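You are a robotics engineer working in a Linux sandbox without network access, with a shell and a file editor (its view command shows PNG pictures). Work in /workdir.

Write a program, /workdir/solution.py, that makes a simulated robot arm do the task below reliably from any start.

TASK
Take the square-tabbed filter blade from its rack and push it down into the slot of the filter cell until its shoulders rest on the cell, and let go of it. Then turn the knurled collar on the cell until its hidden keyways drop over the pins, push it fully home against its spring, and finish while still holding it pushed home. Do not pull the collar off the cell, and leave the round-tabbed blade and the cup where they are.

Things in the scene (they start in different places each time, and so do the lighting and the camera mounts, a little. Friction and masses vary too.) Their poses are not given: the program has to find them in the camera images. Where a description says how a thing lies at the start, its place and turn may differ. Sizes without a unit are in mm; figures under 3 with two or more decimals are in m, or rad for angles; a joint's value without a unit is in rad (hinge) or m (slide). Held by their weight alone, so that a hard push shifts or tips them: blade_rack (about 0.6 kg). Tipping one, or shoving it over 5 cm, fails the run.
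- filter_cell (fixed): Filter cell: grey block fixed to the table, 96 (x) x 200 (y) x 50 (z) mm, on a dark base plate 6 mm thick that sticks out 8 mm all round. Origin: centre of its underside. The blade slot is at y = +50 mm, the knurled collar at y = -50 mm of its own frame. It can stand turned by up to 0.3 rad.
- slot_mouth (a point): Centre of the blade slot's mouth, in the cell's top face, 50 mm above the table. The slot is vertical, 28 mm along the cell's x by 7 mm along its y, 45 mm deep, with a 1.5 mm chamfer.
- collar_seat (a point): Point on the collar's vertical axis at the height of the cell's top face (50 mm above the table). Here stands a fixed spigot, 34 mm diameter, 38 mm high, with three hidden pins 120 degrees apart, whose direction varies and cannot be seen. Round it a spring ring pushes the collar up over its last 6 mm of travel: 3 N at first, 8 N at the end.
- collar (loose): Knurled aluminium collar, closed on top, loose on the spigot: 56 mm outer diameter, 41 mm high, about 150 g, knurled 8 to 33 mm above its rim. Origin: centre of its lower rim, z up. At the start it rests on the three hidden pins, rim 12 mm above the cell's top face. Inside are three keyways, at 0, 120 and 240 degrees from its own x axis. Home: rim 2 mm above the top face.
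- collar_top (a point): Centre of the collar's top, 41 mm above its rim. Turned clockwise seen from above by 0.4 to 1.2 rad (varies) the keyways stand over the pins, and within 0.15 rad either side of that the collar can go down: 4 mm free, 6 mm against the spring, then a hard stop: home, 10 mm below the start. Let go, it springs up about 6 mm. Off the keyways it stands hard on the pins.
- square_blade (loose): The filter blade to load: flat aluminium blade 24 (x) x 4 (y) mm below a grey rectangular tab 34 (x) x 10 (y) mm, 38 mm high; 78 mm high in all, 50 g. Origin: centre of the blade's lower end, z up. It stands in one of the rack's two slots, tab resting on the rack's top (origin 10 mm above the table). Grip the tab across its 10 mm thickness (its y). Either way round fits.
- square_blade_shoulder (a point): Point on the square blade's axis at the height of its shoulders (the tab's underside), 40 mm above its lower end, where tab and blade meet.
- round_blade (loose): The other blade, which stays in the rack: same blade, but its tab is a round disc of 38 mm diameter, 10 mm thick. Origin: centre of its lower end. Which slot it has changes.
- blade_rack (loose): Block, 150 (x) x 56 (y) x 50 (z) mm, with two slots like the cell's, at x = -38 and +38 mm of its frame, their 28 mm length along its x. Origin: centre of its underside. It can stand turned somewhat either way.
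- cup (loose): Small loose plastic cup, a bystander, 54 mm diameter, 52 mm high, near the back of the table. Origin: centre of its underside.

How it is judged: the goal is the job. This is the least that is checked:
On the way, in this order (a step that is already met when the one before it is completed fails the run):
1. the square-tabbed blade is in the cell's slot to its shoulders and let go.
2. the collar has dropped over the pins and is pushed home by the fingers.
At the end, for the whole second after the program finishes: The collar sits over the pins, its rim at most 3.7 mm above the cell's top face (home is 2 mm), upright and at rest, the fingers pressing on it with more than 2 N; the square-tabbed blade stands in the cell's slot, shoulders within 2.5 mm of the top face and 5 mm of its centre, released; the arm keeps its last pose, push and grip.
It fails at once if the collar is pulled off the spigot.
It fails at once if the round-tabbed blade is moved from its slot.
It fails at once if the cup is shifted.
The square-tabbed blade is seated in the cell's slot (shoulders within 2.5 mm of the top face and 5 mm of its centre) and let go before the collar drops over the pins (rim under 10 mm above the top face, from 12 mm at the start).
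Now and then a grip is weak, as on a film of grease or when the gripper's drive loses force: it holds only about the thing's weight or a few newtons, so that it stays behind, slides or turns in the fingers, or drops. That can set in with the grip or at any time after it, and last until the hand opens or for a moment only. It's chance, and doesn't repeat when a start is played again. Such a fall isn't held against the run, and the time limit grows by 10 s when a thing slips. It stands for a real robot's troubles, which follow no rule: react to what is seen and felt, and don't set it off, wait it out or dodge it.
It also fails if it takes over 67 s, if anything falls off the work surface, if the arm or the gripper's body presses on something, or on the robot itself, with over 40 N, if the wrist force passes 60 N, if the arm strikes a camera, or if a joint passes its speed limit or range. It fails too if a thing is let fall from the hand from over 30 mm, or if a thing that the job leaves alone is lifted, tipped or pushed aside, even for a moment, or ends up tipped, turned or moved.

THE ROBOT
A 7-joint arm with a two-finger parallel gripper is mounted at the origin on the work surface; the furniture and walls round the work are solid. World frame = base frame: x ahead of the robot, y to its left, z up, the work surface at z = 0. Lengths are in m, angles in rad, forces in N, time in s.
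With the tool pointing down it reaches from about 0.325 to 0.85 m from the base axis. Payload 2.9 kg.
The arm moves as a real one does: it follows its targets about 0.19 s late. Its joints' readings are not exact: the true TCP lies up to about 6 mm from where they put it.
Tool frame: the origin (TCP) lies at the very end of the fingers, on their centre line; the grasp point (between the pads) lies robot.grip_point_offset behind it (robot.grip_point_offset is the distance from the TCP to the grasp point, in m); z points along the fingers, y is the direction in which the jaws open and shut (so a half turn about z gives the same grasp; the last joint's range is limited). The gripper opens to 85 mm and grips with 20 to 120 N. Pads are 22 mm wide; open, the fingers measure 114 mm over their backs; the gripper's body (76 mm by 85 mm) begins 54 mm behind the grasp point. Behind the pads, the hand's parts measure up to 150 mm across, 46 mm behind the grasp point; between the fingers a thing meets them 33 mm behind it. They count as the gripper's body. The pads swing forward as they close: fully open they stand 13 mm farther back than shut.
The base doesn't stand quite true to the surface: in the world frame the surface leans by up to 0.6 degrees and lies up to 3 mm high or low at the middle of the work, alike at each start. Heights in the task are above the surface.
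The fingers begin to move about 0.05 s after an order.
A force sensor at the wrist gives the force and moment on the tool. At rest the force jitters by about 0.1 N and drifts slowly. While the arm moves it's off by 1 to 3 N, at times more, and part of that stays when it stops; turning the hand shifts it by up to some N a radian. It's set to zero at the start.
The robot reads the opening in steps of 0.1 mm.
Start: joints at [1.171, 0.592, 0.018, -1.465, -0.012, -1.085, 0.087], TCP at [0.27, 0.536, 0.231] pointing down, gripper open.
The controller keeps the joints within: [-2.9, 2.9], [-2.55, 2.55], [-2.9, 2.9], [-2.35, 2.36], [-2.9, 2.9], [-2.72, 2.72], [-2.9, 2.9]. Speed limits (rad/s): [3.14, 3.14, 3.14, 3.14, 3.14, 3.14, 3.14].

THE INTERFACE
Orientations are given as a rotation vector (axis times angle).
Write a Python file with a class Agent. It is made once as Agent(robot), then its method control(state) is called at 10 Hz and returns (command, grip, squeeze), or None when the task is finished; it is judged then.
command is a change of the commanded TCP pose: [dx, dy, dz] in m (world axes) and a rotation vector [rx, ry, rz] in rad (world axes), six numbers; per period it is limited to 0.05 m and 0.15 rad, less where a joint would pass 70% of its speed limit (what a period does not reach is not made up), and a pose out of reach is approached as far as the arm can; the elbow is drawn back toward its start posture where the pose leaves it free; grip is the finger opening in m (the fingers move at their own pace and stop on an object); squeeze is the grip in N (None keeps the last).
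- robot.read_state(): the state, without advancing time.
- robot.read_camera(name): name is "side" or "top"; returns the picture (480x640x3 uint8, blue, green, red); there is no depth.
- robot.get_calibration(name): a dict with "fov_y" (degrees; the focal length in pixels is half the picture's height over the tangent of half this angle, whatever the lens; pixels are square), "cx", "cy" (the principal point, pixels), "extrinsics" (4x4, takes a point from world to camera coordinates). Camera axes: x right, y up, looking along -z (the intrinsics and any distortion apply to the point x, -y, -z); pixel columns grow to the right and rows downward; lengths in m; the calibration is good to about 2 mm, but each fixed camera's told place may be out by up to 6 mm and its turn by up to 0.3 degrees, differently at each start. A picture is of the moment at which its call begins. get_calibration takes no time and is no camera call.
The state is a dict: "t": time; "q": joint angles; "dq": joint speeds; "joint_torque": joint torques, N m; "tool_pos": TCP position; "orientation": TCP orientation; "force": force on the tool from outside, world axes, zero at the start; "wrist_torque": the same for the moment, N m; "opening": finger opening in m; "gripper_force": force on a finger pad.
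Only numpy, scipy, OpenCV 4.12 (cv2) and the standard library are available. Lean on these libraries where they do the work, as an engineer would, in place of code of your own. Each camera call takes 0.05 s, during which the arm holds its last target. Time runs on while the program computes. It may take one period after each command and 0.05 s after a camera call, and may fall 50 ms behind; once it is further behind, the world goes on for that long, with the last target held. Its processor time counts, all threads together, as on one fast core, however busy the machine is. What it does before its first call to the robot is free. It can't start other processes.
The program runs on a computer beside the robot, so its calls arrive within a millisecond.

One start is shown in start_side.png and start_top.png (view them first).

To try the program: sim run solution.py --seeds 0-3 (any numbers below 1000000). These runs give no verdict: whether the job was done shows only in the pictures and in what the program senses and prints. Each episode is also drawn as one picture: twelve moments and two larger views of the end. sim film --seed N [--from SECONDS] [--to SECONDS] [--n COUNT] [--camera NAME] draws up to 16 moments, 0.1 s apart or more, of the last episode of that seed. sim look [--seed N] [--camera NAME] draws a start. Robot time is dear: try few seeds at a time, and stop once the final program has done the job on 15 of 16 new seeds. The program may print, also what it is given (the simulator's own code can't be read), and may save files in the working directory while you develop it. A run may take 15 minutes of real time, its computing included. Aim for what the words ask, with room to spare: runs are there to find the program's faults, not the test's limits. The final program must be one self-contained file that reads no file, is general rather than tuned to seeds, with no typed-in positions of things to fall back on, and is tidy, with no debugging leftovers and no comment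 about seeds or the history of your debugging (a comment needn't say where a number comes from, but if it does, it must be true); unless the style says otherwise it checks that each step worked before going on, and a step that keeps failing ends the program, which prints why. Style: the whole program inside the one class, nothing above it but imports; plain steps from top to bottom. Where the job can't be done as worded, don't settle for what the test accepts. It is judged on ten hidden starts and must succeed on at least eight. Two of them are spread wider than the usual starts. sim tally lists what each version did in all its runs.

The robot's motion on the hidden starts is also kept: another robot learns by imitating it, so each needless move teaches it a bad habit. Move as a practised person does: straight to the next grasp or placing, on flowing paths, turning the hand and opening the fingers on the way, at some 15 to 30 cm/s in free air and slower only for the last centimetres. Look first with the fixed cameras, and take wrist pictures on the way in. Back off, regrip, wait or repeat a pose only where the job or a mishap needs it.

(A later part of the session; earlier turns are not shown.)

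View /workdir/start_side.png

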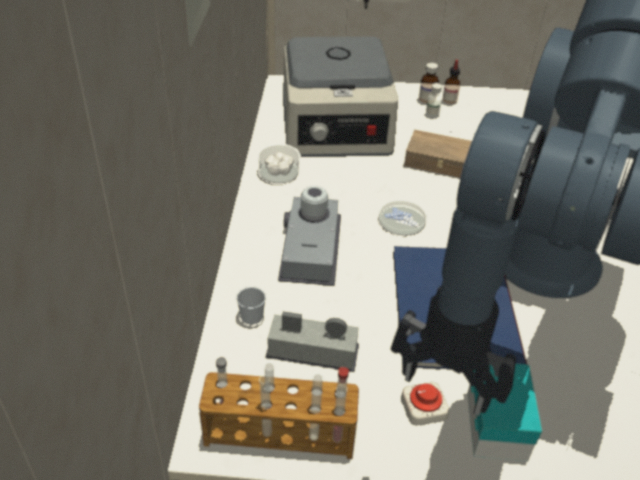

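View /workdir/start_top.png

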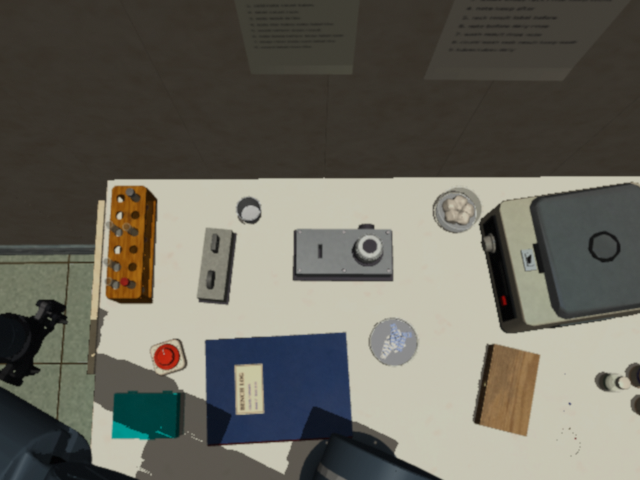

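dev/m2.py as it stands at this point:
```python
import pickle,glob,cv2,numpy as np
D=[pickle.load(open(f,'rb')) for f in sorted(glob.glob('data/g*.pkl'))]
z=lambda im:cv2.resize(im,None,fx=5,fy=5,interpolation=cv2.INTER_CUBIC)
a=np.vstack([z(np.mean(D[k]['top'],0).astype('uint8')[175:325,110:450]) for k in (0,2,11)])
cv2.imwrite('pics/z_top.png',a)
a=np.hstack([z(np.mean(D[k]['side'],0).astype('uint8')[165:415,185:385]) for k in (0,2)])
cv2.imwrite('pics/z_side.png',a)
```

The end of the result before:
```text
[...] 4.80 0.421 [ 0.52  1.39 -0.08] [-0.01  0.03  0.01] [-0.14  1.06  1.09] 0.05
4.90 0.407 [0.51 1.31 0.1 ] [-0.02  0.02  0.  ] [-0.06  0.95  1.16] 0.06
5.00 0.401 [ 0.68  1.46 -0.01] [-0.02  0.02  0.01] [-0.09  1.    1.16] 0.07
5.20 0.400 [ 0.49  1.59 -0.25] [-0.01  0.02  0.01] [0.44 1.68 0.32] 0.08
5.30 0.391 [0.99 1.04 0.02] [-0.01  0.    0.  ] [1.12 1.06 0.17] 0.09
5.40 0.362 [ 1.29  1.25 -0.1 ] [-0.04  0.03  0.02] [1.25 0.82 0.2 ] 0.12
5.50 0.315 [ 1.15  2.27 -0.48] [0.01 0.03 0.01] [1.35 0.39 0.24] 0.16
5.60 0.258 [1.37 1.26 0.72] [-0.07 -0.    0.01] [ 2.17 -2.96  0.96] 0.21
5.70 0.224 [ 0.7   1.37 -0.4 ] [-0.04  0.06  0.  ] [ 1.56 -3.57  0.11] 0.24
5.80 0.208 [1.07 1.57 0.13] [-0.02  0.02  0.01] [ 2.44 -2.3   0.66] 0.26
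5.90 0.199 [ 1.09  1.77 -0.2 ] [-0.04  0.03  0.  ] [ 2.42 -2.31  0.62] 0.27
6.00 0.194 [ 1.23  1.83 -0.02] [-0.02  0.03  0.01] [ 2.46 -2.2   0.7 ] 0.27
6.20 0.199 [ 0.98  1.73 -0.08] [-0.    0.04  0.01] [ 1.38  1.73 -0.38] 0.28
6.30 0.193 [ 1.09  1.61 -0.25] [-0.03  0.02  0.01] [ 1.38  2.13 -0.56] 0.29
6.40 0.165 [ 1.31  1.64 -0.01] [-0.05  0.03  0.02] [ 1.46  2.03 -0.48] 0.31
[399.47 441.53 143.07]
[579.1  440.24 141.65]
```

```bash
cd /workdir; cat > dev/v7.py <<'E'
import pickle,numpy as np
np.set_printoptions(precision=1,suppress=True,linewidth=170)
L=pickle.load(open('logs/ex2.pkl','rb'))['log']
for l in L[28:58]+L[76:96]:print('%.2f'%(l['t']),(l['q']-L[29]['q'])*1e3,(l['tool_pos']-l['cmd'])*1e3,l['joint_torque'])
E
python3 dev/v7.py
```

```text
2.90 [-0.  -0.1 -0.  -0.1  1.4 -0.   0.2] [0.7 0.2 0.2] [-21.1 -39.2  -0.9  36.6  -8.9   6.8  -0.8]
3.00 [0. 0. 0. 0. 0. 0. 0.] [1.  0.  0.3] [-20.  -39.2  -3.4  36.6  -6.8   6.8  -0.8]
3.20 [-0.   0.2 -0.   0.2 -0.  -0.  -0.2] [1.1 0.  0.2] [-12.7 -37.3 -12.2  37.2  -5.1   6.6  -0.1]
3.30 [ 0.2  1.  -0.5  1.5  0.1 -0.  12.1] [1.6 0.2 0.2] [ 23.1 -29.6 -31.6  39.2   1.7   5.8   1. ]
3.40 [  3.9   5.  -14.1   7.2   5.7  -0.   63. ] [ 4.4 -3.1  0.7] [ 36.9 -26.4 -28.8  39.6   6.1   3.7   1.1]
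3.50 [ 18.2  13.2 -38.5  17.3  25.4  -0.  150.7] [ 5.5 -3.1  0.7] [ 27.5 -33.5 -24.9  38.    4.5   0.4   1.1]
3.60 [ 33.9  22.7 -62.8  27.8  44.5  -0.  240.8] [ 6.5 -2.5  0.2] [ 19.6 -47.4 -20.1  35.4   3.7  -2.6   0.9]
3.70 [ 43.4  28.8 -77.   34.   55.5  -0.  298.9] [ 7.  -2.1 -0.4] [ 18.4 -52.  -20.3  35.1   3.6  -4.2   0.8]
3.80 [ 46.5  30.5 -81.4  35.7  59.7  -0.  326.9] [ 6.9 -1.7 -0.5] [ 23.3 -48.3 -23.2  35.8   4.3  -7.3   0.8]
3.90 [ 48.1  30.3 -82.3  35.8  62.2  -3.1 339.1] [ 5.4 -1.3 -0.3] [ 23.2 -58.  -22.8  33.9   4.   -6.8   0.8]
4.00 [ 49.   30.4 -82.2  35.7  62.4  -6.5 344.9] [ 3.9 -1.4 -0.5] [ 22.6 -69.7 -17.5  30.2   3.6  -6.8   0.8]
4.20 [ 49.1  30.3 -82.3  35.7  62.4  -8.5 350.9] [ 3.3 -1.7 -0.4] [ 28.1 -90.   -6.1  22.4   1.7  -6.9   0.9]
4.30 [ 50.1  30.4 -82.6  35.7  62.3  -9.5 366.4] [ 2.8 -1.6 -0.5] [ 31.8 -80.4 -20.7  25.9   5.5  -7.1   1. ]
4.40 [ 57.9  30.6 -87.9  35.8  71.  -11.2 418.7] [-0.3  1.  -0.3] [ 29.5 -29.4 -35.1  42.3   5.1  -7.3   1.2]
4.50 [  70.9   33.6 -109.8   43.7   88.6  -14.9  507.8] [0.  0.8 2.2] [ 26.3 -24.  -25.7  37.9   4.7  -7.    1.1]
4.60 [  84.4   42.2 -131.9   53.4  106.3  -18.4  599.3] [0.4 0.9 2.2] [ 19.5 -45.5 -21.   34.9   3.6  -6.9   0.9]
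4.70 [  91.9   48.2 -143.4   58.3  115.8  -20.4  658.9] [0.  1.  1.3] [ 18.4 -54.1 -21.6  35.    3.6  -6.8   0.8]
4.80 [  93.2   49.4 -145.2   59.1  117.5  -20.8  687.8] [-0.1  1.1  1.1] [ 16.6 -47.7 -23.   36.6   3.7  -6.9   0.8]
4.90 [  93.1   49.3 -145.3   59.1  117.4  -20.8  700.9] [-0.1  0.9  1.2] [ -0.8 -51.4 -12.8  34.8   0.7  -6.7   0.8]
5.00 [  93.2   49.3 -145.3   59.1  117.4  -20.8  707.7] [-0.1  1.   1.2] [-22.1 -59.3   4.5  30.6  -5.   -6.1   0.8]
5.20 [  88.8   49.4 -137.3   59.1  110.7  -20.8  714.7] [0.4 1.7 0.3] [-22.9 -75.1   2.5  20.4  -7.2  -4.6   0.8]
5.30 [  86.1   49.3 -135.1   59.1  108.5  -20.8  723.9] [1.1 1.1 0.2] [-19.7 -78.4   1.5  16.9  -6.9  -4.    0.9]
5.40 [  85.7   49.3 -135.1   59.1  108.4  -20.8  752. ] [1.3 0.8 0.2] [ -5.2 -62.6 -15.3  21.6  -3.   -4.5   1. ]
5.50 [  86.1   49.5 -136.2   59.1  108.5  -20.8  798.5] [1.3 0.4 0.2] [ 23.5 -36.3 -31.2  32.5   5.5  -6.    0.9]
5.60 [  86.4   49.9 -144.8   59.3  113.8  -20.8  846.2] [ 2.2 -3.   1. ] [ 25.7 -38.6 -21.4  39.8   3.9  -7.2   0.9]
5.70 [  87.8   51.9 -147.8   59.2  116.7  -20.9  877.9] [ 1.6 -3.6  0.1] [ 23.6 -45.  -24.9  39.3   4.3  -7.8   0.8]
5.80 [  88.4   52.  -147.9   61.5  117.8  -20.8  894.1] [ 2.4 -2.3  0.7] [ 23.  -45.9 -21.8  34.9   3.7  -8.4   0.8]
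5.90 [  88.4   52.1 -147.9   61.6  117.8  -20.9  902.3] [ 2.4 -2.3  0.6] [ 19.4 -54.  -10.2  32.5   0.7  -8.5   0.8]
6.00 [  88.5   52.  -147.9   61.7  117.8  -20.8  907.3] [ 2.5 -2.2  0.7] [ 10.1 -66.9   7.5  26.7  -4.6  -8.2   0.8]
6.20 [  88.6   52.1 -138.5   61.7  112.   -20.8  913.6] [ 1.4  1.7 -0.4] [ -8.3 -93.2   1.6  13.3  -7.3  -7.3   0.8]
8.30 [  89.9   52.2 -138.6   61.6  111.5  -24.7 1321.2] [-0.1  1.6 -0.4] [-17.2 -84.4   1.8  18.   -6.9   4.7   0.9]
8.40 [  89.8   52.1 -138.7   61.7  111.4  -24.7 1349.4] [-0.   1.4 -0.3] [ -0.6 -70.2 -15.   22.7  -3.1   4.6   1. ]
8.50 [  90.3   52.3 -139.7   61.7  111.6  -24.6 1395.9] [-0.   1.2 -0.3] [ 27.2 -44.4 -31.1  33.3   5.4   3.2   1. ]
8.60 [  91.1   52.  -147.8   61.6  116.8  -24.7 1443.6] [ 0.6 -1.7  0.7] [ 25.4 -30.8 -22.   40.5   3.8   2.    0.9]
8.70 [  92.5   52.1 -150.8   63.   119.6  -24.6 1475.3] [ 1.1 -1.6  1.4] [ 22.4 -33.4 -24.7  36.5   4.4   1.6   0.8]
8.80 [  92.5   53.2 -150.9   64.1  120.6  -24.6 1491.6] [ 1.3 -1.1  1. ] [ 18.1 -43.3 -21.3  35.4   3.7   1.7   0.8]
8.90 [  92.5   53.7 -150.9   64.   120.6  -24.7 1500. ] [ 1.2 -1.2  0.7] [  7.7 -49.1  -9.1  32.2   0.6   2.3   0.8]
9.00 [  92.5   53.6 -150.9   64.   120.6  -24.7 1505. ] [ 1.2 -1.2  0.7] [ -7.4 -61.6   7.7  26.2  -4.9   3.3   0.8]
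9.20 [  92.5   53.7 -140.9   64.   114.6  -24.7 1512.1] [ 0.   2.9 -0.4] [-26.3 -86.1   0.7  13.3  -7.2   5.4   0.9]
9.30 [  90.2   53.7 -140.3   64.   113.4  -24.7 1528.3] [ 0.7  1.8 -0.4] [-16.  -81.5  -7.9  12.9  -5.5   5.8   1. ]
9.40 [  91.3   53.8 -141.4   64.1  113.8  -24.6 1581.6] [ 0.7  1.9 -0.3] [ 29.5 -32.3 -38.4  30.9   6.6   3.6   1.2]
9.50 [  96.5   56.7 -160.5   66.   128.6  -24.8 1671.8] [ 1.3 -2.4  0.6] [ 31.6 -25.9 -25.5  41.5   4.5  -0.1   1.1]
9.60 [ 107.    64.6 -180.4   74.4  145.6  -24.7 1764.3] [ 2.9 -2.4  0.6] [ 20.1 -47.4 -21.8  35.2   3.6  -3.4   0.9]
9.70 [ 112.7   70.1 -189.7   78.8  153.7  -24.7 1825. ] [ 3.4 -1.9 -0.2] [ 18.8 -55.7 -22.6  34.7   3.5  -4.6   0.8]
9.80 [ 113.2   70.6 -190.5   79.1  154.4  -24.7 1855.1] [ 3.4 -1.9 -0.3] [ 17.3 -56.9 -20.5  35.5   3.8  -6.1   0.8]
9.90 [ 113.2   70.6 -190.5   79.1  154.5  -24.7 1869.2] [ 3.4 -1.9 -0.3] [  8.5 -70.7  -7.   33.5   1.1  -8.6   0.8]
10.00 [ 113.    70.5 -190.1   79.1  154.4  -27.8 1877.1] [ 2.4 -2.3 -0.3] [ -5.8 -90.6   7.9  28.2  -5.1  -6.3   0.8]
10.20 [ 113.2   70.6 -177.9   79.2  147.   -28.2 1886.3] [ 0.7  2.7 -1.8] [ -26.3 -129.7    0.6   15.9   -7.2   -7.     0.9]
10.30 [ 111.4   70.7 -176.8   79.2  145.3  -28.2 1903.2] [ 1.2  2.  -2. ] [ -17.5 -133.4   -5.8   14.9   -5.9   -7.8    1. ]
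10.40 [ 112.    70.7 -177.4   79.4  145.5  -29.4 1957.3] [ 0.9  1.9 -1.8] [ 29.  -85.9 -37.9  31.2   6.1  -7.5   1.1]
```

```bash
cd /workdir; cat > solution.py <<'E'
import cv2
import numpy as np
from scipy.interpolate import BPoly
from scipy.ndimage import distance_transform_edt
from scipy.optimize import least_squares
from scipy.spatial.transform import Rotation


class Agent:
    """Loads the square-tabbed blade into the filter cell, then turns the collar and holds it home.

    Shapes are in mm in their own frames; everything else is in m, rad, N and s.
    """

    PERIOD = 0.1
    UP = np.array([0.0, 0.0, 1.0])
    START_TARGET = np.array([0.270, 0.536, 0.231])   # the controller's target before any command
    STIFFNESS = 16e3        # N/m with which the arm presses toward its target
    TOP = 0.050             # top faces of the cell and the rack
    TAB_GRIP = 0.008        # TCP above the blade's shoulders
    BLADE = 0.040           # blade's length below its shoulders
    COLLAR_GRIP = 0.021     # TCP above the cell's top face when taking the collar
    BLUR = {"top": 0.75, "side": 1.1}

    class Failed(Exception):
        pass

    def __init__(self, robot):
        cv2.setNumThreads(1)
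        self.robot = robot
        self.state = robot.read_state()
        self.cameras = {name: self.camera_matrix(robot.get_calibration(name)) for name in self.BLUR}
        self.target = self.START_TARGET.copy()
        self.attitude = Rotation.from_rotvec(self.state["orientation"])
        self.yaw = self.attitude.as_euler("xyz")[2]
        self.speed = 0.0
        self.grip, self.squeeze = 0.085, 40.0
        self.unloaded = [self.state]
        self.sensor_bias = np.zeros(3)
        self.thing_sightings, self.hand_sightings, self.touches = [], [], []
        self.steps = self.job()

    def control(self, state):
        self.state = state
        try:
            return next(self.steps, None)
        except self.Failed as why:
            print("Stopped:", why)
            return None

    # ---------------------------------------------------------------- the job

    def job(self):
        self.survey()
        yield from self.take_blade()
        yield from self.carry_blade()
        yield from self.insert_blade()
        yield from self.take_collar()
        yield from self.turn_collar()
        yield from self.push_collar()

    def survey(self):
        """Find the cell, the rack, the square tab and the hand in both cameras."""
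        shots = {name: self.shoot(name) for name in self.cameras}
        grey = {name: np.float32(image.mean(2)) for name, (_, image) in shots.items()}
        cell, rack = self.search_blocks(shots["top"][1])
        cell = self.fit("top", grey["top"], self.cell_faces(), cell)
        rack = self.fit("top", grey["top"], self.rack_faces(), rack)

        outline = [self.pixels("side", self.place(face, cell)) for face in self.cell_faces()]
        shift, _ = self.match_silhouette(grey["side"], outline, [], 16)
        middle = np.r_[cell[:2], self.TOP]
        moved = self.on_plane("side", self.pixels("side", middle) + shift, self.TOP) - middle
        side_cell = self.fit("side", grey["side"], self.cell_faces(), cell + moved)
        side_rack = rack + (side_cell - cell) * [1, 1, 0]
        side_rack = self.fit("side", grey["side"], self.rack_faces(), side_rack)
        self.tab_x = self.pick_square_tab(grey["side"], side_rack)
        side_rack = self.fit("side", grey["side"], self.rack_faces(self.tab_x), side_rack)

        self.yaws = {"cell": (cell[2] + side_cell[2]) / 2, "rack": (rack[2] + side_rack[2]) / 2}
        self.guess = {"cell": cell[:2], "rack": rack[:2]}
        for camera, thing, pose in (("top", "cell", cell), ("top", "rack", rack),
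                                    ("side", "cell", side_cell), ("side", "rack", side_rack)):
            self.thing_sightings.append((camera, thing, self.pixels(camera, np.r_[pose[:2], self.TOP])))
        self.errors = np.zeros(31)
        self.adjust()
        for name, (state, _) in shots.items():
            self.sight_hand(name, state, grey[name], 12)
        self.adjust()

    def take_blade(self):
        tab = lambda height: self.locate("rack", self.tab_x / 1000, 0.0, height)
        self.grip = 0.030
        above = tab(0.085)
        yield from self.glide([above + 0.085 * self.UP, above], self.yaws["rack"], end_speed=0.08,
                              looks={0.45: ["top"], 0.65: ["top"], 0.8: ["side"], 0.95: ["side"]})
        yield from self.glide([tab(0.045)], speed=0.08, end_speed=0.06)
        yield from self.glide([tab(self.TAB_GRIP)], speed=0.07)
        yield from self.settle()
        self.tare()
        yield from self.close_on(0.010)
        self.hang = self.state["tool_pos"][2] - tab(0.0)[2]

    def carry_blade(self):
        yield from self.glide([self.target + 0.003 * self.UP], speed=0.012, end_speed=0.012)
        yield from self.glide([self.target + (self.BLADE + 0.002) * self.UP], end_speed=0.15)
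        above = self.locate("cell", 0.0, 0.050, self.hang + self.BLADE + 0.030)
        yield from self.glide([self.target + 0.075 * self.UP, above + 0.05 * self.UP, above], self.yaws["cell"],
                              end_speed=0.05, looks={0.75: ["side"], 0.97: ["side"]})

    def insert_blade(self):
        slot = lambda height: self.locate("cell", 0.0, 0.050, self.hang + height)
        yield from self.glide([slot(self.BLADE + 0.006)], speed=0.05, end_speed=0.01)
        self.look(["side"])
        self.tare()
        yield from self.descend(slot(self.BLADE - 0.006), 0.008, 5.0)
        yield from self.descend(slot(0.006), 0.04, 6.0, end_speed=0.008)
        yield from self.descend(slot(-0.006), 0.006, 5.0)
        self.touches.append(self.state["tool_pos"] - self.hang * self.UP)
        self.adjust()
        self.grip = 0.035
        while self.state["opening"] < 0.02:
            yield self.send()

    def take_collar(self):
        collar = lambda height: self.locate("cell", 0.0, -0.050, height)
        yield from self.glide([self.target + 0.032 * self.UP], end_speed=0.15)
        self.grip = 0.075
        above = collar(0.062)
        yield from self.glide([self.target + 0.06 * self.UP, above + 0.04 * self.UP, above], end_speed=0.08,
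                              looks={0.85: ["side"]})
        yield from self.glide([collar(self.COLLAR_GRIP)], speed=0.08)
        yield from self.settle()
        self.tare()
        yield from self.close_on(0.056)

    def turn_collar(self):
        while self.force()[2] < 4:
            yield self.send(self.give_way() - 0.0003 * self.UP)
        self.pins_z = self.state["tool_pos"][2]
        start, rate = self.yaw, 0.0
        while start - self.yaw < 1.45:
            rate = min(rate + 0.1, 0.4)
            sink = np.clip(0.25 * (10 - self.force()[2]) / self.STIFFNESS, -0.0003, 0.0003)
            yield self.send(self.give_way() - sink * self.UP, -rate * self.PERIOD)
            if self.pins_z - self.state["tool_pos"][2] > 0.001 and self.force()[2] < 3:
                break

    def push_collar(self):
        while self.force()[2] < 13 and self.pins_z - self.target[2] < 0.014:
            yield self.send(self.give_way() - 0.0005 * self.UP)
        for _ in range(8):
            yield self.send(self.give_way())

    # ---------------------------------------------------------------- moving and feeling

    def send(self, shift=(0.0, 0.0, 0.0), turn=0.0):
        """One period's command, with the hand kept pointing down."""
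        self.target = self.target + shift
        self.yaw += turn
        self.speed = np.linalg.norm(shift) / self.PERIOD
        attitude = Rotation.from_euler("xyz", [np.pi, 0.0, self.yaw])
        rotation = (attitude * self.attitude.inv()).as_rotvec()
        self.attitude = attitude
        return np.r_[shift, rotation], self.grip, self.squeeze

    def next_speed(self, remaining, speed, end_speed, acceleration=0.45):
        gain = acceleration * self.PERIOD
        braking = np.sqrt(max(end_speed, gain / 2) ** 2 + 2 * acceleration * remaining) - gain / 2
        return min(speed, self.speed + gain, max(braking, end_speed, 0.01))

    def glide(self, points, yaw=None, speed=0.28, end_speed=0.0, looks=()):
        """Follow a Bezier curve through free air; looks maps a share of the way to cameras to use."""
        curve = BPoly(np.array([self.target, *points])[:, None], [0, 1])(np.linspace(0, 1, 200))
        along = np.r_[0, np.cumsum(np.linalg.norm(np.diff(curve, axis=0), axis=1))]
        first_yaw, last_yaw = self.yaw, self.yaw if yaw is None else yaw
        looks, done = dict(looks), 0.0
        while done < along[-1]:
            pace = self.next_speed(along[-1] - done, speed, end_speed)
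            done = min(done + pace * self.PERIOD, along[-1])
            share = done / along[-1]
            point = [np.interp(done, along, axis) for axis in curve.T]
            heading = np.interp(share, [0.0, 0.92], [first_yaw, last_yaw])
            yield self.send(point - self.target, heading - self.yaw)
            self.speed = pace
            for due in [due for due in looks if due <= share]:
                self.look(looks.pop(due))

    def settle(self):
        for _ in range(8):
            if np.linalg.norm(self.state["tool_pos"] - self.target) < 0.001:
                return
            yield self.send()

    def descend(self, goal, speed, limit, end_speed=None):
        """Go down to the goal, yielding sideways. Returns False if stopped by the force limit."""
        goal = goal.copy()
        while self.target[2] > goal[2]:
            if self.force()[2] > limit:
                return False
            remaining = self.target[2] - goal[2]
            drop = self.next_speed(remaining, speed, end_speed or speed, 0.15) * self.PERIOD
            goal += self.give_way()
            shift = goal - self.target
            shift[2] = -drop
            yield self.send(shift)
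        return True

    def close_on(self, width):
        for _ in range(20):
            self.grip = max(self.state["opening"] - 0.008, width + 0.004) if self.state["opening"] > width + 0.005 else 0.0
            yield self.send(self.give_way())
            if self.state["gripper_force"] > 0.5 * self.squeeze:
                return

    def tare(self):
        """Zero the force here, in free air, and learn the part of its offset that turns with the hand."""
        self.unloaded.append(self.state)
        turns = [self.rotation(state) - self.rotation(self.unloaded[0]) for state in self.unloaded]
        forces = [state["force"] for state in self.unloaded]
        self.sensor_bias = np.linalg.lstsq(np.vstack(turns + [0.1 * np.eye(3)]), np.r_[np.ravel(forces), 0, 0, 0])[0]

    def force(self):
        zero = self.unloaded[-1]
        drift = (self.rotation(self.state) - self.rotation(zero)) @ self.sensor_bias
        return self.state["force"] - zero["force"] - drift

    def give_way(self):
        """The sideways step that eases a sideways force."""
        push = self.force() * [1, 1, 0]
        size = np.linalg.norm(push)
        return push / (size + 1e-9) * np.clip(0.3 * (size - 1.0) / self.STIFFNESS, 0.0, 0.0005)

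    @staticmethod
    def rotation(state):
        return Rotation.from_rotvec(state["orientation"]).as_matrix()

    # ---------------------------------------------------------------- where things are for the arm

    def unpack(self, errors):
        """Errors of the cameras, the arm, the surface and the first guesses, from unit variates."""
        return {"top": errors[0:6] * np.repeat([0.0025, 0.003], 3),
                "side": errors[6:12] * np.repeat([0.0025, 0.003], 3),
                "arm": errors[12:24].reshape(3, 4) * [0.006, 0.006, 0.006, 0.0025],
                "surface": errors[24:27] * [0.005, 0.005, 0.0015],
                "cell": errors[27:29] * 0.05, "rack": errors[29:31] * 0.05}

    def arm_error(self, model, point):
        return model["arm"] @ np.r_[point - np.r_[self.guess["rack"], self.TOP], 1.0]

    def top_face(self, model, xy):
        return np.r_[xy, self.TOP + model["surface"] @ np.r_[xy - self.guess["cell"], 1.0]]

    def true_pixels(self, model, camera, point):
        turn, shift = model[camera][:3], model[camera][3:]
        return self.pixels(camera, point + np.cross(turn, point - self.eye(camera)) + shift)

    def adjust(self):
        """Bundle adjustment of all errors to the sightings and touches so far."""
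        def misfit(errors):
            model, out = self.unpack(errors), []
            for camera, thing, pixel in self.thing_sightings:
                point = self.top_face(model, self.guess[thing] + model[thing])
                out.extend((self.true_pixels(model, camera, point) - pixel) / 0.35)
            for camera, point, pixel in self.hand_sightings:
                out.extend((self.true_pixels(model, camera, point + self.arm_error(model, point)) - pixel) / 0.3)
            for point in self.touches:
                point = point + self.arm_error(model, point)
                out.append((point[2] - self.top_face(model, point[:2])[2]) / 0.001)
            return np.r_[2 * np.arcsinh(np.array(out) / 2), errors]

        self.errors = least_squares(misfit, self.errors, ftol=1e-3, max_nfev=8).x

    def locate(self, thing, x, y, height):
        """The TCP reading that puts the hand over a point of a block, at a height above its top face."""
        model = self.unpack(self.errors)
        xy = self.guess[thing] + model[thing] + self.turn(self.yaws[thing])[:2, :2] @ [x, y]
        point = self.top_face(model, xy) + height * self.UP
        return point - self.arm_error(model, point)

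    def shoot(self, camera):
        return self.robot.read_state(), self.robot.read_camera(camera)

    def look(self, cameras):
        for camera in cameras:
            state, image = self.shoot(camera)
            self.sight_hand(camera, state, np.float32(image.mean(2)), 6)
        self.adjust()

    def sight_hand(self, camera, state, grey, reach):
        """Note where the hand appears, unless its outline is unclear."""
        model, turn = self.unpack(self.errors), self.rotation(state)
        middle = state["tool_pos"] + 0.06 * self.UP
        expected = self.true_pixels(model, camera, middle + self.arm_error(model, middle))
        offset = expected - self.pixels(camera, middle)
        draw = lambda part: self.pixels(camera, part @ turn.T / 1000 + state["tool_pos"]) + offset
        wrist = np.r_[self.circle(42, 0, -165), self.circle(46, 0, -330)]
        shift, quality = self.match_silhouette(grey, [draw(part) for part in self.hand_parts(state["opening"])],
                                               [draw(wrist)], reach)
        if quality > 0.25 and np.abs(shift).max() < reach - 0.5:
            self.hand_sightings.append((camera, middle, expected + shift))
        return shift, quality

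    # ---------------------------------------------------------------- camera geometry

    @staticmethod
    def camera_matrix(calibration):
        focal = 240 / np.tan(np.radians(calibration["fov_y"]) / 2)
        inner = np.array([[focal, 0, calibration["cx"]], [0, focal, calibration["cy"]], [0, 0, 1]])
        return inner @ np.diag([1.0, -1.0, -1.0]) @ np.asarray(calibration["extrinsics"])[:3]

    def pixels(self, camera, points):
        matrix = self.cameras[camera]
        scaled = points @ matrix[:, :3].T + matrix[:, 3]
        return scaled[..., :2] / scaled[..., 2:]

    def eye(self, camera):
        return -np.linalg.solve(self.cameras[camera][:, :3], self.cameras[camera][:, 3])

    def on_plane(self, camera, pixel, height):
        eye, ray = self.eye(camera), np.linalg.solve(self.cameras[camera][:, :3], np.r_[pixel, 1.0])
        return eye + ray * (height - eye[2]) / ray[2]

    @staticmethod
    def turn(yaw):
        return np.array([[np.cos(yaw), -np.sin(yaw), 0], [np.sin(yaw), np.cos(yaw), 0], [0, 0, 1]])

    def place(self, shape, pose):
        """World points of a shape standing at pose (x, y, yaw)."""
        return shape @ self.turn(pose[2]).T / 1000 + [pose[0], pose[1], 0.0]

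    # ---------------------------------------------------------------- shapes

    @staticmethod
    def box(half_x, half_y, bottom, top, x=0.0, y=0.0):
        """The four sides and the top of a box, each anticlockwise seen from outside."""
        corners = np.array([[x + i * half_x, y + j * half_y, z] for i in (-1, 1) for j in (-1, 1) for z in (bottom, top)])
        return [corners[face] for face in ([0, 1, 3, 2], [4, 6, 7, 5], [0, 4, 5, 1], [2, 3, 7, 6], [1, 5, 7, 3])]

    @staticmethod
    def circle(radius, y, z):
        angles = np.linspace(0, 2 * np.pi, 24, endpoint=False)
        return np.c_[radius * np.cos(angles), y + radius * np.sin(angles), np.full(24, z)]

    def round_tab_face(self, x, y):
        return self.circle(19, 0, y)[::-1, [0, 2, 1]] + [x, 0, 71]

    def cell_faces(self):
        """Convex patches, in painting order: base plate, block, slot, spring ring, collar."""
        ring = lambda radius, z: self.circle(radius, -50, z)
        return (self.box(55.5, 107.5, 0, 6) + self.box(48, 100, 6, 50) + self.box(14, 3.7, 50, 50, y=50)[4:]
                + [ring(33, 50), np.r_[ring(28, 62), ring(28, 98)], np.r_[ring(28, 98), ring(23, 103)], ring(13.5, 103)])

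    def rack_faces(self, tab_x=None):
        faces = self.box(78.5, 31.5, 0, 3) + self.box(75, 28, 3, 50)
        if tab_x is not None:
            front, back = self.round_tab_face(-tab_x, 5), self.round_tab_face(-tab_x, -5)
            faces += self.box(17, 5, 50, 88, x=tab_x) + [np.r_[front, back], front]
        return faces

    def hand_parts(self, opening):
        """Convex parts of the gripper in the tool frame; each finger is a four-bar linkage."""
        def pin(centre, radius, half_length):
            rim = self.circle(radius, 0, 0)[::2, :2] + centre
            return np.vstack([np.c_[np.full(len(rim), x), rim] for x in (-half_length, half_length)])

        half = 500 * opening
        link = np.array([half - 5.7, np.sqrt(57.5 ** 2 - (half - 5.7) ** 2)])
        swing = self.turn(np.arctan2(link[1], link[0]) - np.arctan2(44, 37))[:2, :2]
        inner_root, outer_root = np.array([13.2, -101.7]), np.array([30.6, -107.7])
        inner_end, elbow = inner_root + link, outer_root + swing @ [31.5, -4.1]
        outer_end, tip = inner_end + [18, -6.5], inner_end[1] + 44.5
        finger = [np.r_[pin(inner_root, 5.8, 12.6), pin(inner_end, 5.8, 12.6)],
                  np.r_[pin(outer_root, 6, 3.5), pin(elbow, 6, 3.5)],
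                  np.r_[pin(elbow, 5.8, 12), pin(outer_end, 5.8, 12)],
                  np.r_[pin(outer_end, 4.9, 6.7), pin(inner_end, 4.9, 6.7)],
                  np.r_[pin(inner_end, 5.6, 6.7), pin([half + 8.4, tip - 8.5], 4, 6.7)],
                  np.vstack(self.box(11, 1, tip - 37.5, tip, y=half + 1))]
        body = [np.r_[self.circle(37.5, 0, -172), self.circle(37.5, 0, -133), [[0, -38, -89], [0, 38, -89]]],
                np.vstack(self.box(16.8, 26.6, -133, -80))]
        return body + finger + [part * [1, -1, 1] for part in finger]

    # ---------------------------------------------------------------- image matching

    @staticmethod
    def gradient(image):
        return np.dstack([cv2.Sobel(image, -1, 1, 0), cv2.Sobel(image, -1, 0, 1)]) / 8

    @staticmethod
    def paint(canvas, patches, shades, corner, scale):
        """Paint the hulls of pixel point sets on a canvas that is an enlarged part of the picture."""
        for patch, shade in zip(patches, shades):
            hull = cv2.convexHull(np.int32(((patch - corner + 0.5) * scale - 0.5) * 16))
            cv2.fillConvexPoly(canvas, hull, float(shade), cv2.LINE_8, 4)
        return canvas

    def search_blocks(self, image):
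        """Rough poses of the cell and the rack: the grey rectangles of their sizes seen from above."""
        step, size = 0.002, np.array([300, 440])
        grey = np.float32(image.mean(2))
        tint = image / np.median(image[grey > np.percentile(grey, 85)], axis=0)
        layers = np.float32(np.dstack([np.log(grey + 20), np.ptp(tint, axis=2) / (tint.max(2) + 0.1)]))
        best = {"cell": (0.0, None), "rack": (0.0, None)}
        for yaw in np.arange(-1.15, 1.16, 0.05):
            axes = self.turn(yaw)[:, :2] * step
            corner = np.array([0.5, 0.08, self.TOP]) - axes @ size / 2
            warp = self.cameras["top"] @ np.vstack([np.c_[axes, corner], [0, 0, 1]])
            flat, colour = cv2.split(cv2.warpPerspective(layers, warp, size, flags=cv2.INTER_LINEAR | cv2.WARP_INVERSE_MAP))
            slope = np.abs(self.gradient(flat)) / 0.08
            lean = slope[..., 0] - slope[..., 1]
            for thing, width, length, most_yaw in (("cell", 48, 100, 0.7), ("rack", 75, 28, 1.2)):
                if abs(yaw) > most_yaw:
                    continue
                across = cv2.blur(np.clip(lean, 0, 1), (1, length - 3))
                along = cv2.blur(np.clip(-lean, 0, 1), (width - 3, 1))
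                edges = (np.roll(across, width // 2, 1) * np.roll(across, -width // 2, 1)
                         * np.roll(along, length // 2, 0) * np.roll(along, -length // 2, 0))
                score = np.sqrt(np.sqrt(np.maximum(edges, 0))) - cv2.blur(colour, (width, length))
                if thing == "cell":
                    slot = cv2.blur(flat, (14, 11)) - cv2.blur(flat, (14, 3))
                    score += np.roll(np.clip(slot, 0, 0.3), -25, 0)
                _, value, _, spot = cv2.minMaxLoc(score)
                if value > best[thing][0]:
                    best[thing] = value, np.r_[(corner + axes @ spot)[:2], yaw]
        for thing, (value, _) in best.items():
            if value < 0.35:
                raise self.Failed(f"the {thing} is not to be seen")
        return best["cell"][1], best["rack"][1]

    def fit(self, camera, grey, faces, pose, scale=3):
        """Refine a pose by drawing the faces, in the shades that suit best, over the picture."""
        def shown(face):
            points = self.place(face, pose)
            return len(face) > 24 or np.cross(points[1] - points[0], points[2] - points[1]) @ (self.eye(camera) - points[0]) > 0

        faces = [face for face in faces if shown(face)]
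        points, cuts = np.vstack(faces), np.cumsum([len(face) for face in faces])[:-1]
        patches = lambda pose: np.split(self.pixels(camera, self.place(points, pose)), cuts)
        nudges = np.diag([0.001, 0.001, 0.012])
        for _ in range(2):
            spread = np.vstack(patches(pose))
            low, high = np.int32(np.maximum(spread.min(0) - 8, 0)), np.int32(spread.max(0) + 9)
            seen = grey[low[1]:high[1], low[0]:high[0]]
            shrink = lambda big: cv2.GaussianBlur(cv2.resize(big, seen.shape[::-1], interpolation=cv2.INTER_AREA),
                                                  (0, 0), self.BLUR[camera])
            labels = np.zeros(np.array(seen.shape) * scale, np.float32)
            self.paint(labels, patches(pose), range(1, len(faces) + 1), low, scale)
            cover = np.dstack([shrink(np.float32(labels == k + 1)) for k in range(len(faces))])
            region = cv2.dilate(np.uint8(cover.sum(2) > 0.3), np.ones((5, 5))) > 0
            behind = seen[tuple(distance_transform_edt(region, return_distances=False, return_indices=True))]
            mix, wanted = cover[region], (seen - behind * (1 - cover.sum(2)))[region]
            weights = np.ones(len(mix))
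            for _ in range(3):
                shades = np.linalg.solve(mix.T * weights @ mix + 0.05 * np.eye(len(faces)), mix.T * weights @ wanted + 3)
                weights = 1 / (1 + ((mix @ shades - wanted) / 8) ** 2)
            shades = np.clip(shades, 10, 250)
            backdrop = cv2.resize(behind, labels.shape[::-1], interpolation=cv2.INTER_NEAREST)
            misfit = lambda pose: np.float64(shrink(self.paint(backdrop.copy(), patches(pose), shades, low, scale)) - seen)[region]
            slopes = lambda pose: np.transpose([(misfit(pose + d) - misfit(pose - d)) / (2 * d.sum()) for d in nudges])
            pose = least_squares(misfit, pose, slopes, loss="soft_l1", f_scale=6, x_scale=nudges.sum(0),
                                 ftol=1e-3, max_nfev=8).x
        return pose

    def match_silhouette(self, grey, patches, hidden, reach, scale=4):
        """The pixel shift that lays an outline on a dark thing, and how well it fits (0 to 1)."""
        spread = np.vstack(patches)
        low = np.int32(np.floor(spread.min(0))) - 4
        size = np.int32(spread.max(0)) + 6 - low

        def mask(patches):
            big = self.paint(np.zeros(size[::-1] * scale, np.float32), patches, np.ones(len(patches)), low, scale)
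            return cv2.resize(big, size, interpolation=cv2.INTER_AREA)

        template = -self.gradient(mask(patches)) * (1 - cv2.dilate(mask(hidden), np.ones((5, 5))))[..., None]
        edges = self.gradient(cv2.getRectSubPix(grey, size + 2 * reach, low + (size - 1) / 2))
        edges /= np.linalg.norm(edges, axis=2, keepdims=True) + 12
        score = cv2.matchTemplate(edges, template, cv2.TM_CCORR) / np.linalg.norm(template, axis=2).sum()
        _, quality, _, spot = cv2.minMaxLoc(cv2.resize(score, None, fx=10, fy=10, interpolation=cv2.INTER_LANCZOS4))
        return (np.array(spot) + 0.5) / 10 - 0.5 - reach, quality

    def edge_support(self, slopes, lines):
        """How well pixel polylines (..., points, 2) run along edges of either polarity."""
        ahead = np.diff(lines, axis=-2)
        ahead /= np.linalg.norm(ahead, axis=-1, keepdims=True)
        spots = np.float32(lines[..., 1:, :] + lines[..., :-1, :]) / 2
        slope = cv2.remap(slopes, spots.reshape(-1, *spots.shape[-2:]), None, cv2.INTER_LINEAR).reshape(spots.shape)
        lengthwise = (slope * ahead).sum(-1) ** 2
        total = (slope ** 2).sum(-1)
        return ((total - 3 * lengthwise) / (total + 3.0 ** 2)).mean(-1)

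    def pick_square_tab(self, grey, rack):
        """The rack slot (its x) whose tab has straight edges while the other one's are round."""
        slopes = self.gradient(grey)
        shifts = np.stack(np.meshgrid(*[np.linspace(-1.5, 1.5, 7)] * 2), -1).reshape(-1, 1, 2)

        def support(lines):
            drawn = [self.pixels("side", self.place(line, rack)) + shifts for line in lines]
            return np.mean([self.edge_support(slopes, line) for line in drawn], axis=0).max()

        def squareness(x):
            far = 5 * np.sign(self.turn(rack[2])[:, 0] @ (self.eye("side") - self.place(np.array([x, 0, 0]), rack)))
            square = [np.linspace([x - 16, y, 88], [x + 16, y, 88], 9) for y in (-5, 5)]
            square += [np.linspace([x + dx, y, 60], [x + dx, y, 87], 9) for dx, y in ((-17, far), (17, -far))]
            back, front = self.round_tab_face(x, -5), self.round_tab_face(x, 5)
            rim = lambda face, start: np.roll(face, -start, axis=0)[:7]
            return support(square) - support([back[13:22], front[13:22], rim(front if far > 0 else back, 8),
                                              rim(back if far > 0 else front, 20)])

        self.margin = squareness(38) - squareness(-38)
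        return 38 if self.margin > 0 else -38
E
cat > dev/off.py <<'E'
import pickle,glob,cv2,numpy as np,time,sys
sys.path.insert(0,'.');from solution import Agent
np.set_printoptions(precision=1,suppress=True,linewidth=170)
class R:
    def __init__(s,d):s.d=d
    def read_state(s):return s.d['st']
    def read_camera(s,n):return s.d[n][0]
    def get_calibration(s,n):return s.d[n+'_cal']
truth='-++-+---++--+--+--+-+++-++--+++--+--+++-'
class A(Agent):
    def sight_hand(s,*a):
        r=super().sight_hand(*a);s.o.append('%s %.2f'%r);return r
E=[]
for k,f in enumerate(sorted(glob.glob('data/g*.pkl'))):
    a=A(R(pickle.load(open(f,'rb'))));a.o=[];t=time.time();a.survey();m=a.unpack(a.errors);E.append(a.errors)
    print(k,'%.2f'%(a.margin*(1 if truth[k]=='+' else -1)),*a.o,m['arm'][:,3]*1e3,m['surface']*1e3,'%.1f %.2fs'%((a.errors**2).sum(),time.time()-t))
np.set_printoptions(precision=2);print(np.mean(E,0),np.std(E,0))
E
OMP_NUM_THREADS=1 python3 dev/off.py
```

```text
0 0.60 [-2.1 -3.4] 0.60 [-3.9 -1.7] 0.40 [1.6 0.4 1.8] [-0.5 -2.1 -0.7] 5.4 0.87s
1 0.70 [-1.2 -0.8] 0.53 [-1.9 -1.1] 0.48 [ 0.6 -0.1  0.8] [0.3 0.9 0.2] 3.5 0.79s
2 0.42 [-2.8 -5.5] 0.57 [-7.5 -0.9] 0.34 [3.  0.5 1.8] [ 0.6 -2.  -0.8] 7.7 0.82s
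3 0.58 [ 2.4 -2.3] 0.58 [-2.8 -3.1] 0.39 [ 1.  -1.1  0.2] [-0.1 -1.6  0. ] 1.9 0.75s
4 0.53 [ 0.8 -1.6] 0.54 [-1.4 -3.7] 0.42 [ 0.7 -0.8  1.4] [ 0.2  1.2 -0.3] 3.4 0.75s
5 0.47 [ 0.8 -2.8] 0.57 [-1.9 -3.8] 0.43 [ 1.  -0.6  1.8] [-0.  -1.  -0.4] 3.6 0.70s
6 0.57 [ 0.6 -1.8] 0.50 [-3.2 -0.9] 0.49 [ 1.1 -0.4  0.1] [ 0.1 -1.3 -0.1] 1.3 0.73s
7 0.67 [ 0.3 -1.6] 0.49 [-3.1 -2.1] 0.40 [ 0.9 -0.6  0.5] [-0.2 -1.  -0.1] 1.1 0.79s
8 0.29 [ 3.1 -2.1] 0.60 [-2.3 -5.7] 0.37 [ 0.7 -1.7  1. ] [0.1 0.6 0.3] 5.0 0.80s
9 0.59 [-2.2 -5.5] 0.57 [-6.5 -1.6] 0.45 [2.5 0.6 1.9] [ 0.2 -1.6 -0.8] 7.9 0.82s
10 0.55 [-1.2 -2.2] 0.55 [-2.1 -1.1] 0.36 [1.  0.3 1.1] [ 0.1  0.4 -0.5] 2.4 0.76s
11 0.61 [ 1.7 -2.8] 0.53 [-2.4 -5.2] 0.38 [ 1.1 -1.2  1.8] [ 0.3  1.1 -0.4] 10.6 0.79s
12 0.46 [-2.2 -2.4] 0.54 [-3.7 -1.7] 0.31 [1.3 0.1 1.6] [ 0.1 -0.8 -0.2] 5.2 0.78s
13 0.48 [-1.2 -2.8] 0.55 [-2.2 -1.2] 0.43 [1.1 0.4 1.4] [ 0.2 -0.9 -0.2] 2.9 0.83s
14 0.54 [-1.8 -1.3] 0.49 [-1.2 -0.7] 0.44 [0.6 0.3 1.3] [ 0.1 -1.6 -0.3] 1.5 0.81s
15 0.57 [-0.8 -1.9] 0.57 [-2.8 -3.4] 0.41 [ 1.1 -0.6  2. ] [ 0.6 -1.7 -0.2] 4.9 0.86s
16 0.73 [ 0.8 -0.2] 0.51 [ 0.8 -2.8] 0.47 [-0.2 -0.6  1.1] [ 0.  -0.1  0.2] 4.1 0.85s
17 0.57 [-1.2 -3.2] 0.58 [-2.7 -0.1] 0.46 [1.1 0.6 0.8] [ 1.7 -1.  -0.2] 2.2 0.80s
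18 0.85 [ 2.7 -2.2] 0.59 [-3.2 -5.2] 0.46 [ 1.  -1.6  1.1] [-0.  -1.3 -0.2] 3.6 0.80s
19 0.40 [-1.4 -4.4] 0.55 [-6.5 -0.6] 0.41 [2.4 0.3 0.9] [-0.1 -0.1 -0. ] 4.7 0.80s
20 0.72 [ 2.6 -2.8] 0.50 [-4.3 -5.3] 0.37 [ 1.6 -1.8  1.3] [ 0.1 -1.5 -0.4] 5.4 0.81s
21 0.63 [-2.7 -0.6] 0.50 [-2.1 -1.7] 0.43 [0.7 0.  1.7] [ 0.2  0.8 -0.2] 8.3 0.80s
22 0.55 [ 0.8 -1.1] 0.61 [-1.7 -4.4] 0.45 [ 0.6 -1.1  1.7] [ 0.  -1.  -0.4] 2.0 0.77s
23 0.58 [ 2.8 -2.7] 0.51 [-3.2 -6. ] 0.36 [ 1.3 -1.7  1.6] [-1.   2.9 -0.3] 4.4 0.79s
24 0.50 [-1.2 -1.3] 0.56 [-1.8 -1.3] 0.46 [ 0.8 -0.   1.4] [ 1.2 -2.7  0.2] 7.9 0.81s
25 0.50 [0.8 0.2] 0.53 [ 0.7 -0.9] 0.47 [-0.2 -0.3  0.1] [-0.3 -1.2 -0.2] 1.2 0.79s
26 0.66 [-1.8 -0.9] 0.57 [-0.4 -0.8] 0.40 [0.3 0.4 1.4] [-0.  -0.3 -0.3] 2.8 0.86s
27 0.77 [ 0.1 -0.8] 0.53 [-1.8 -2.1] 0.44 [ 0.6 -0.5  0.7] [-0.2 -1.3 -0.4] 3.9 0.91s
28 0.79 [-3.6  0.1] 0.55 [-2.7  2.1] 0.49 [0.6 0.7 0.2] [ 0.  -1.2  0. ] 3.4 0.77s
29 0.64 [-0.6 -1.2] 0.57 [-2.3 -1.9] 0.31 [ 0.8 -0.3  0.9] [-0.3 -1.  -0.5] 2.5 0.72s
30 0.62 [ 2.8 -1.2] 0.54 [-2.8 -3.7] 0.47 [ 0.9 -1.5  0.3] [ 0.4 -2.  -0.2] 4.9 0.78s
31 0.43 [ 0.3 -3.1] 0.59 [-2.8 -4.1] 0.49 [ 1.1 -0.6  1.5] [ 0.  -0.1  0.1] 7.2 0.85s
32 0.53 [-4.3 -2.6] 0.52 [-3.3  1.2] 0.38 [1.4 1.3 1.5] [ 0.   1.  -0.1] 5.3 0.79s
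33 0.63 [-1.2 -1.6] 0.51 [-2.1 -2.7] 0.38 [ 0.8 -0.3  1.9] [-0.1 -1.2 -0.6] 2.6 0.77s
34 0.32 [2.4 0.7] 0.55 [-0.1 -2.9] 0.37 [-0.2 -1.4  0.2] [ 0.3 -2.4 -0.2] 2.1 0.70s
35 0.61 [-1.2 -0.2] 0.54 [-1.4 -0.6] 0.42 [ 0.4 -0.1  0.6] [-0.2 -0.8 -0.2] 1.1 0.74s
36 0.73 [ 1.8 -0.2] 0.57 [ 0.3 -3.8] 0.42 [-0.  -1.2  1.2] [ 0.9 -2.  -0.2] 2.1 0.81s
37 0.49 [-0.2 -4.4] 0.57 [-6.2 -1.6] 0.33 [ 2.5 -0.1  0.8] [ 0.6 -2.7  0.1] 5.1 0.92s
38 0.43 [ 1.6 -3.4] 0.60 [-5.8 -3.7] 0.40 [ 1.9 -1.2  0.8] [ 0.1 -2.2 -0.1] 3.8 0.93s
39 0.53 [-1.2 -2.8] 0.50 [-4.1 -1.8] 0.44 [ 1.6 -0.1  1.6] [ 0.4 -2.3 -0.2] 4.0 0.75s
[ 0.09 -0.18 -0.02  0.16  0.11  0.15 -0.11 -0.11  0.15  0.33 -0.29  0.11 -0.21  0.26  0.24  0.41  0.07 -0.11 -0.09 -0.15 -0.23  0.28  0.27  0.46  0.03 -0.18 -0.14 -0.02
 -0.01 -0.02 -0.01] [0.42 0.54 0.44 0.47 0.38 0.3  0.53 0.4  0.45 0.49 0.35 0.42 0.14 0.17 0.16 0.28 0.16 0.2  0.18 0.31 0.12 0.14 0.13 0.22 0.09 0.25 0.17 0.07 0.05 0.07 0.06]
```

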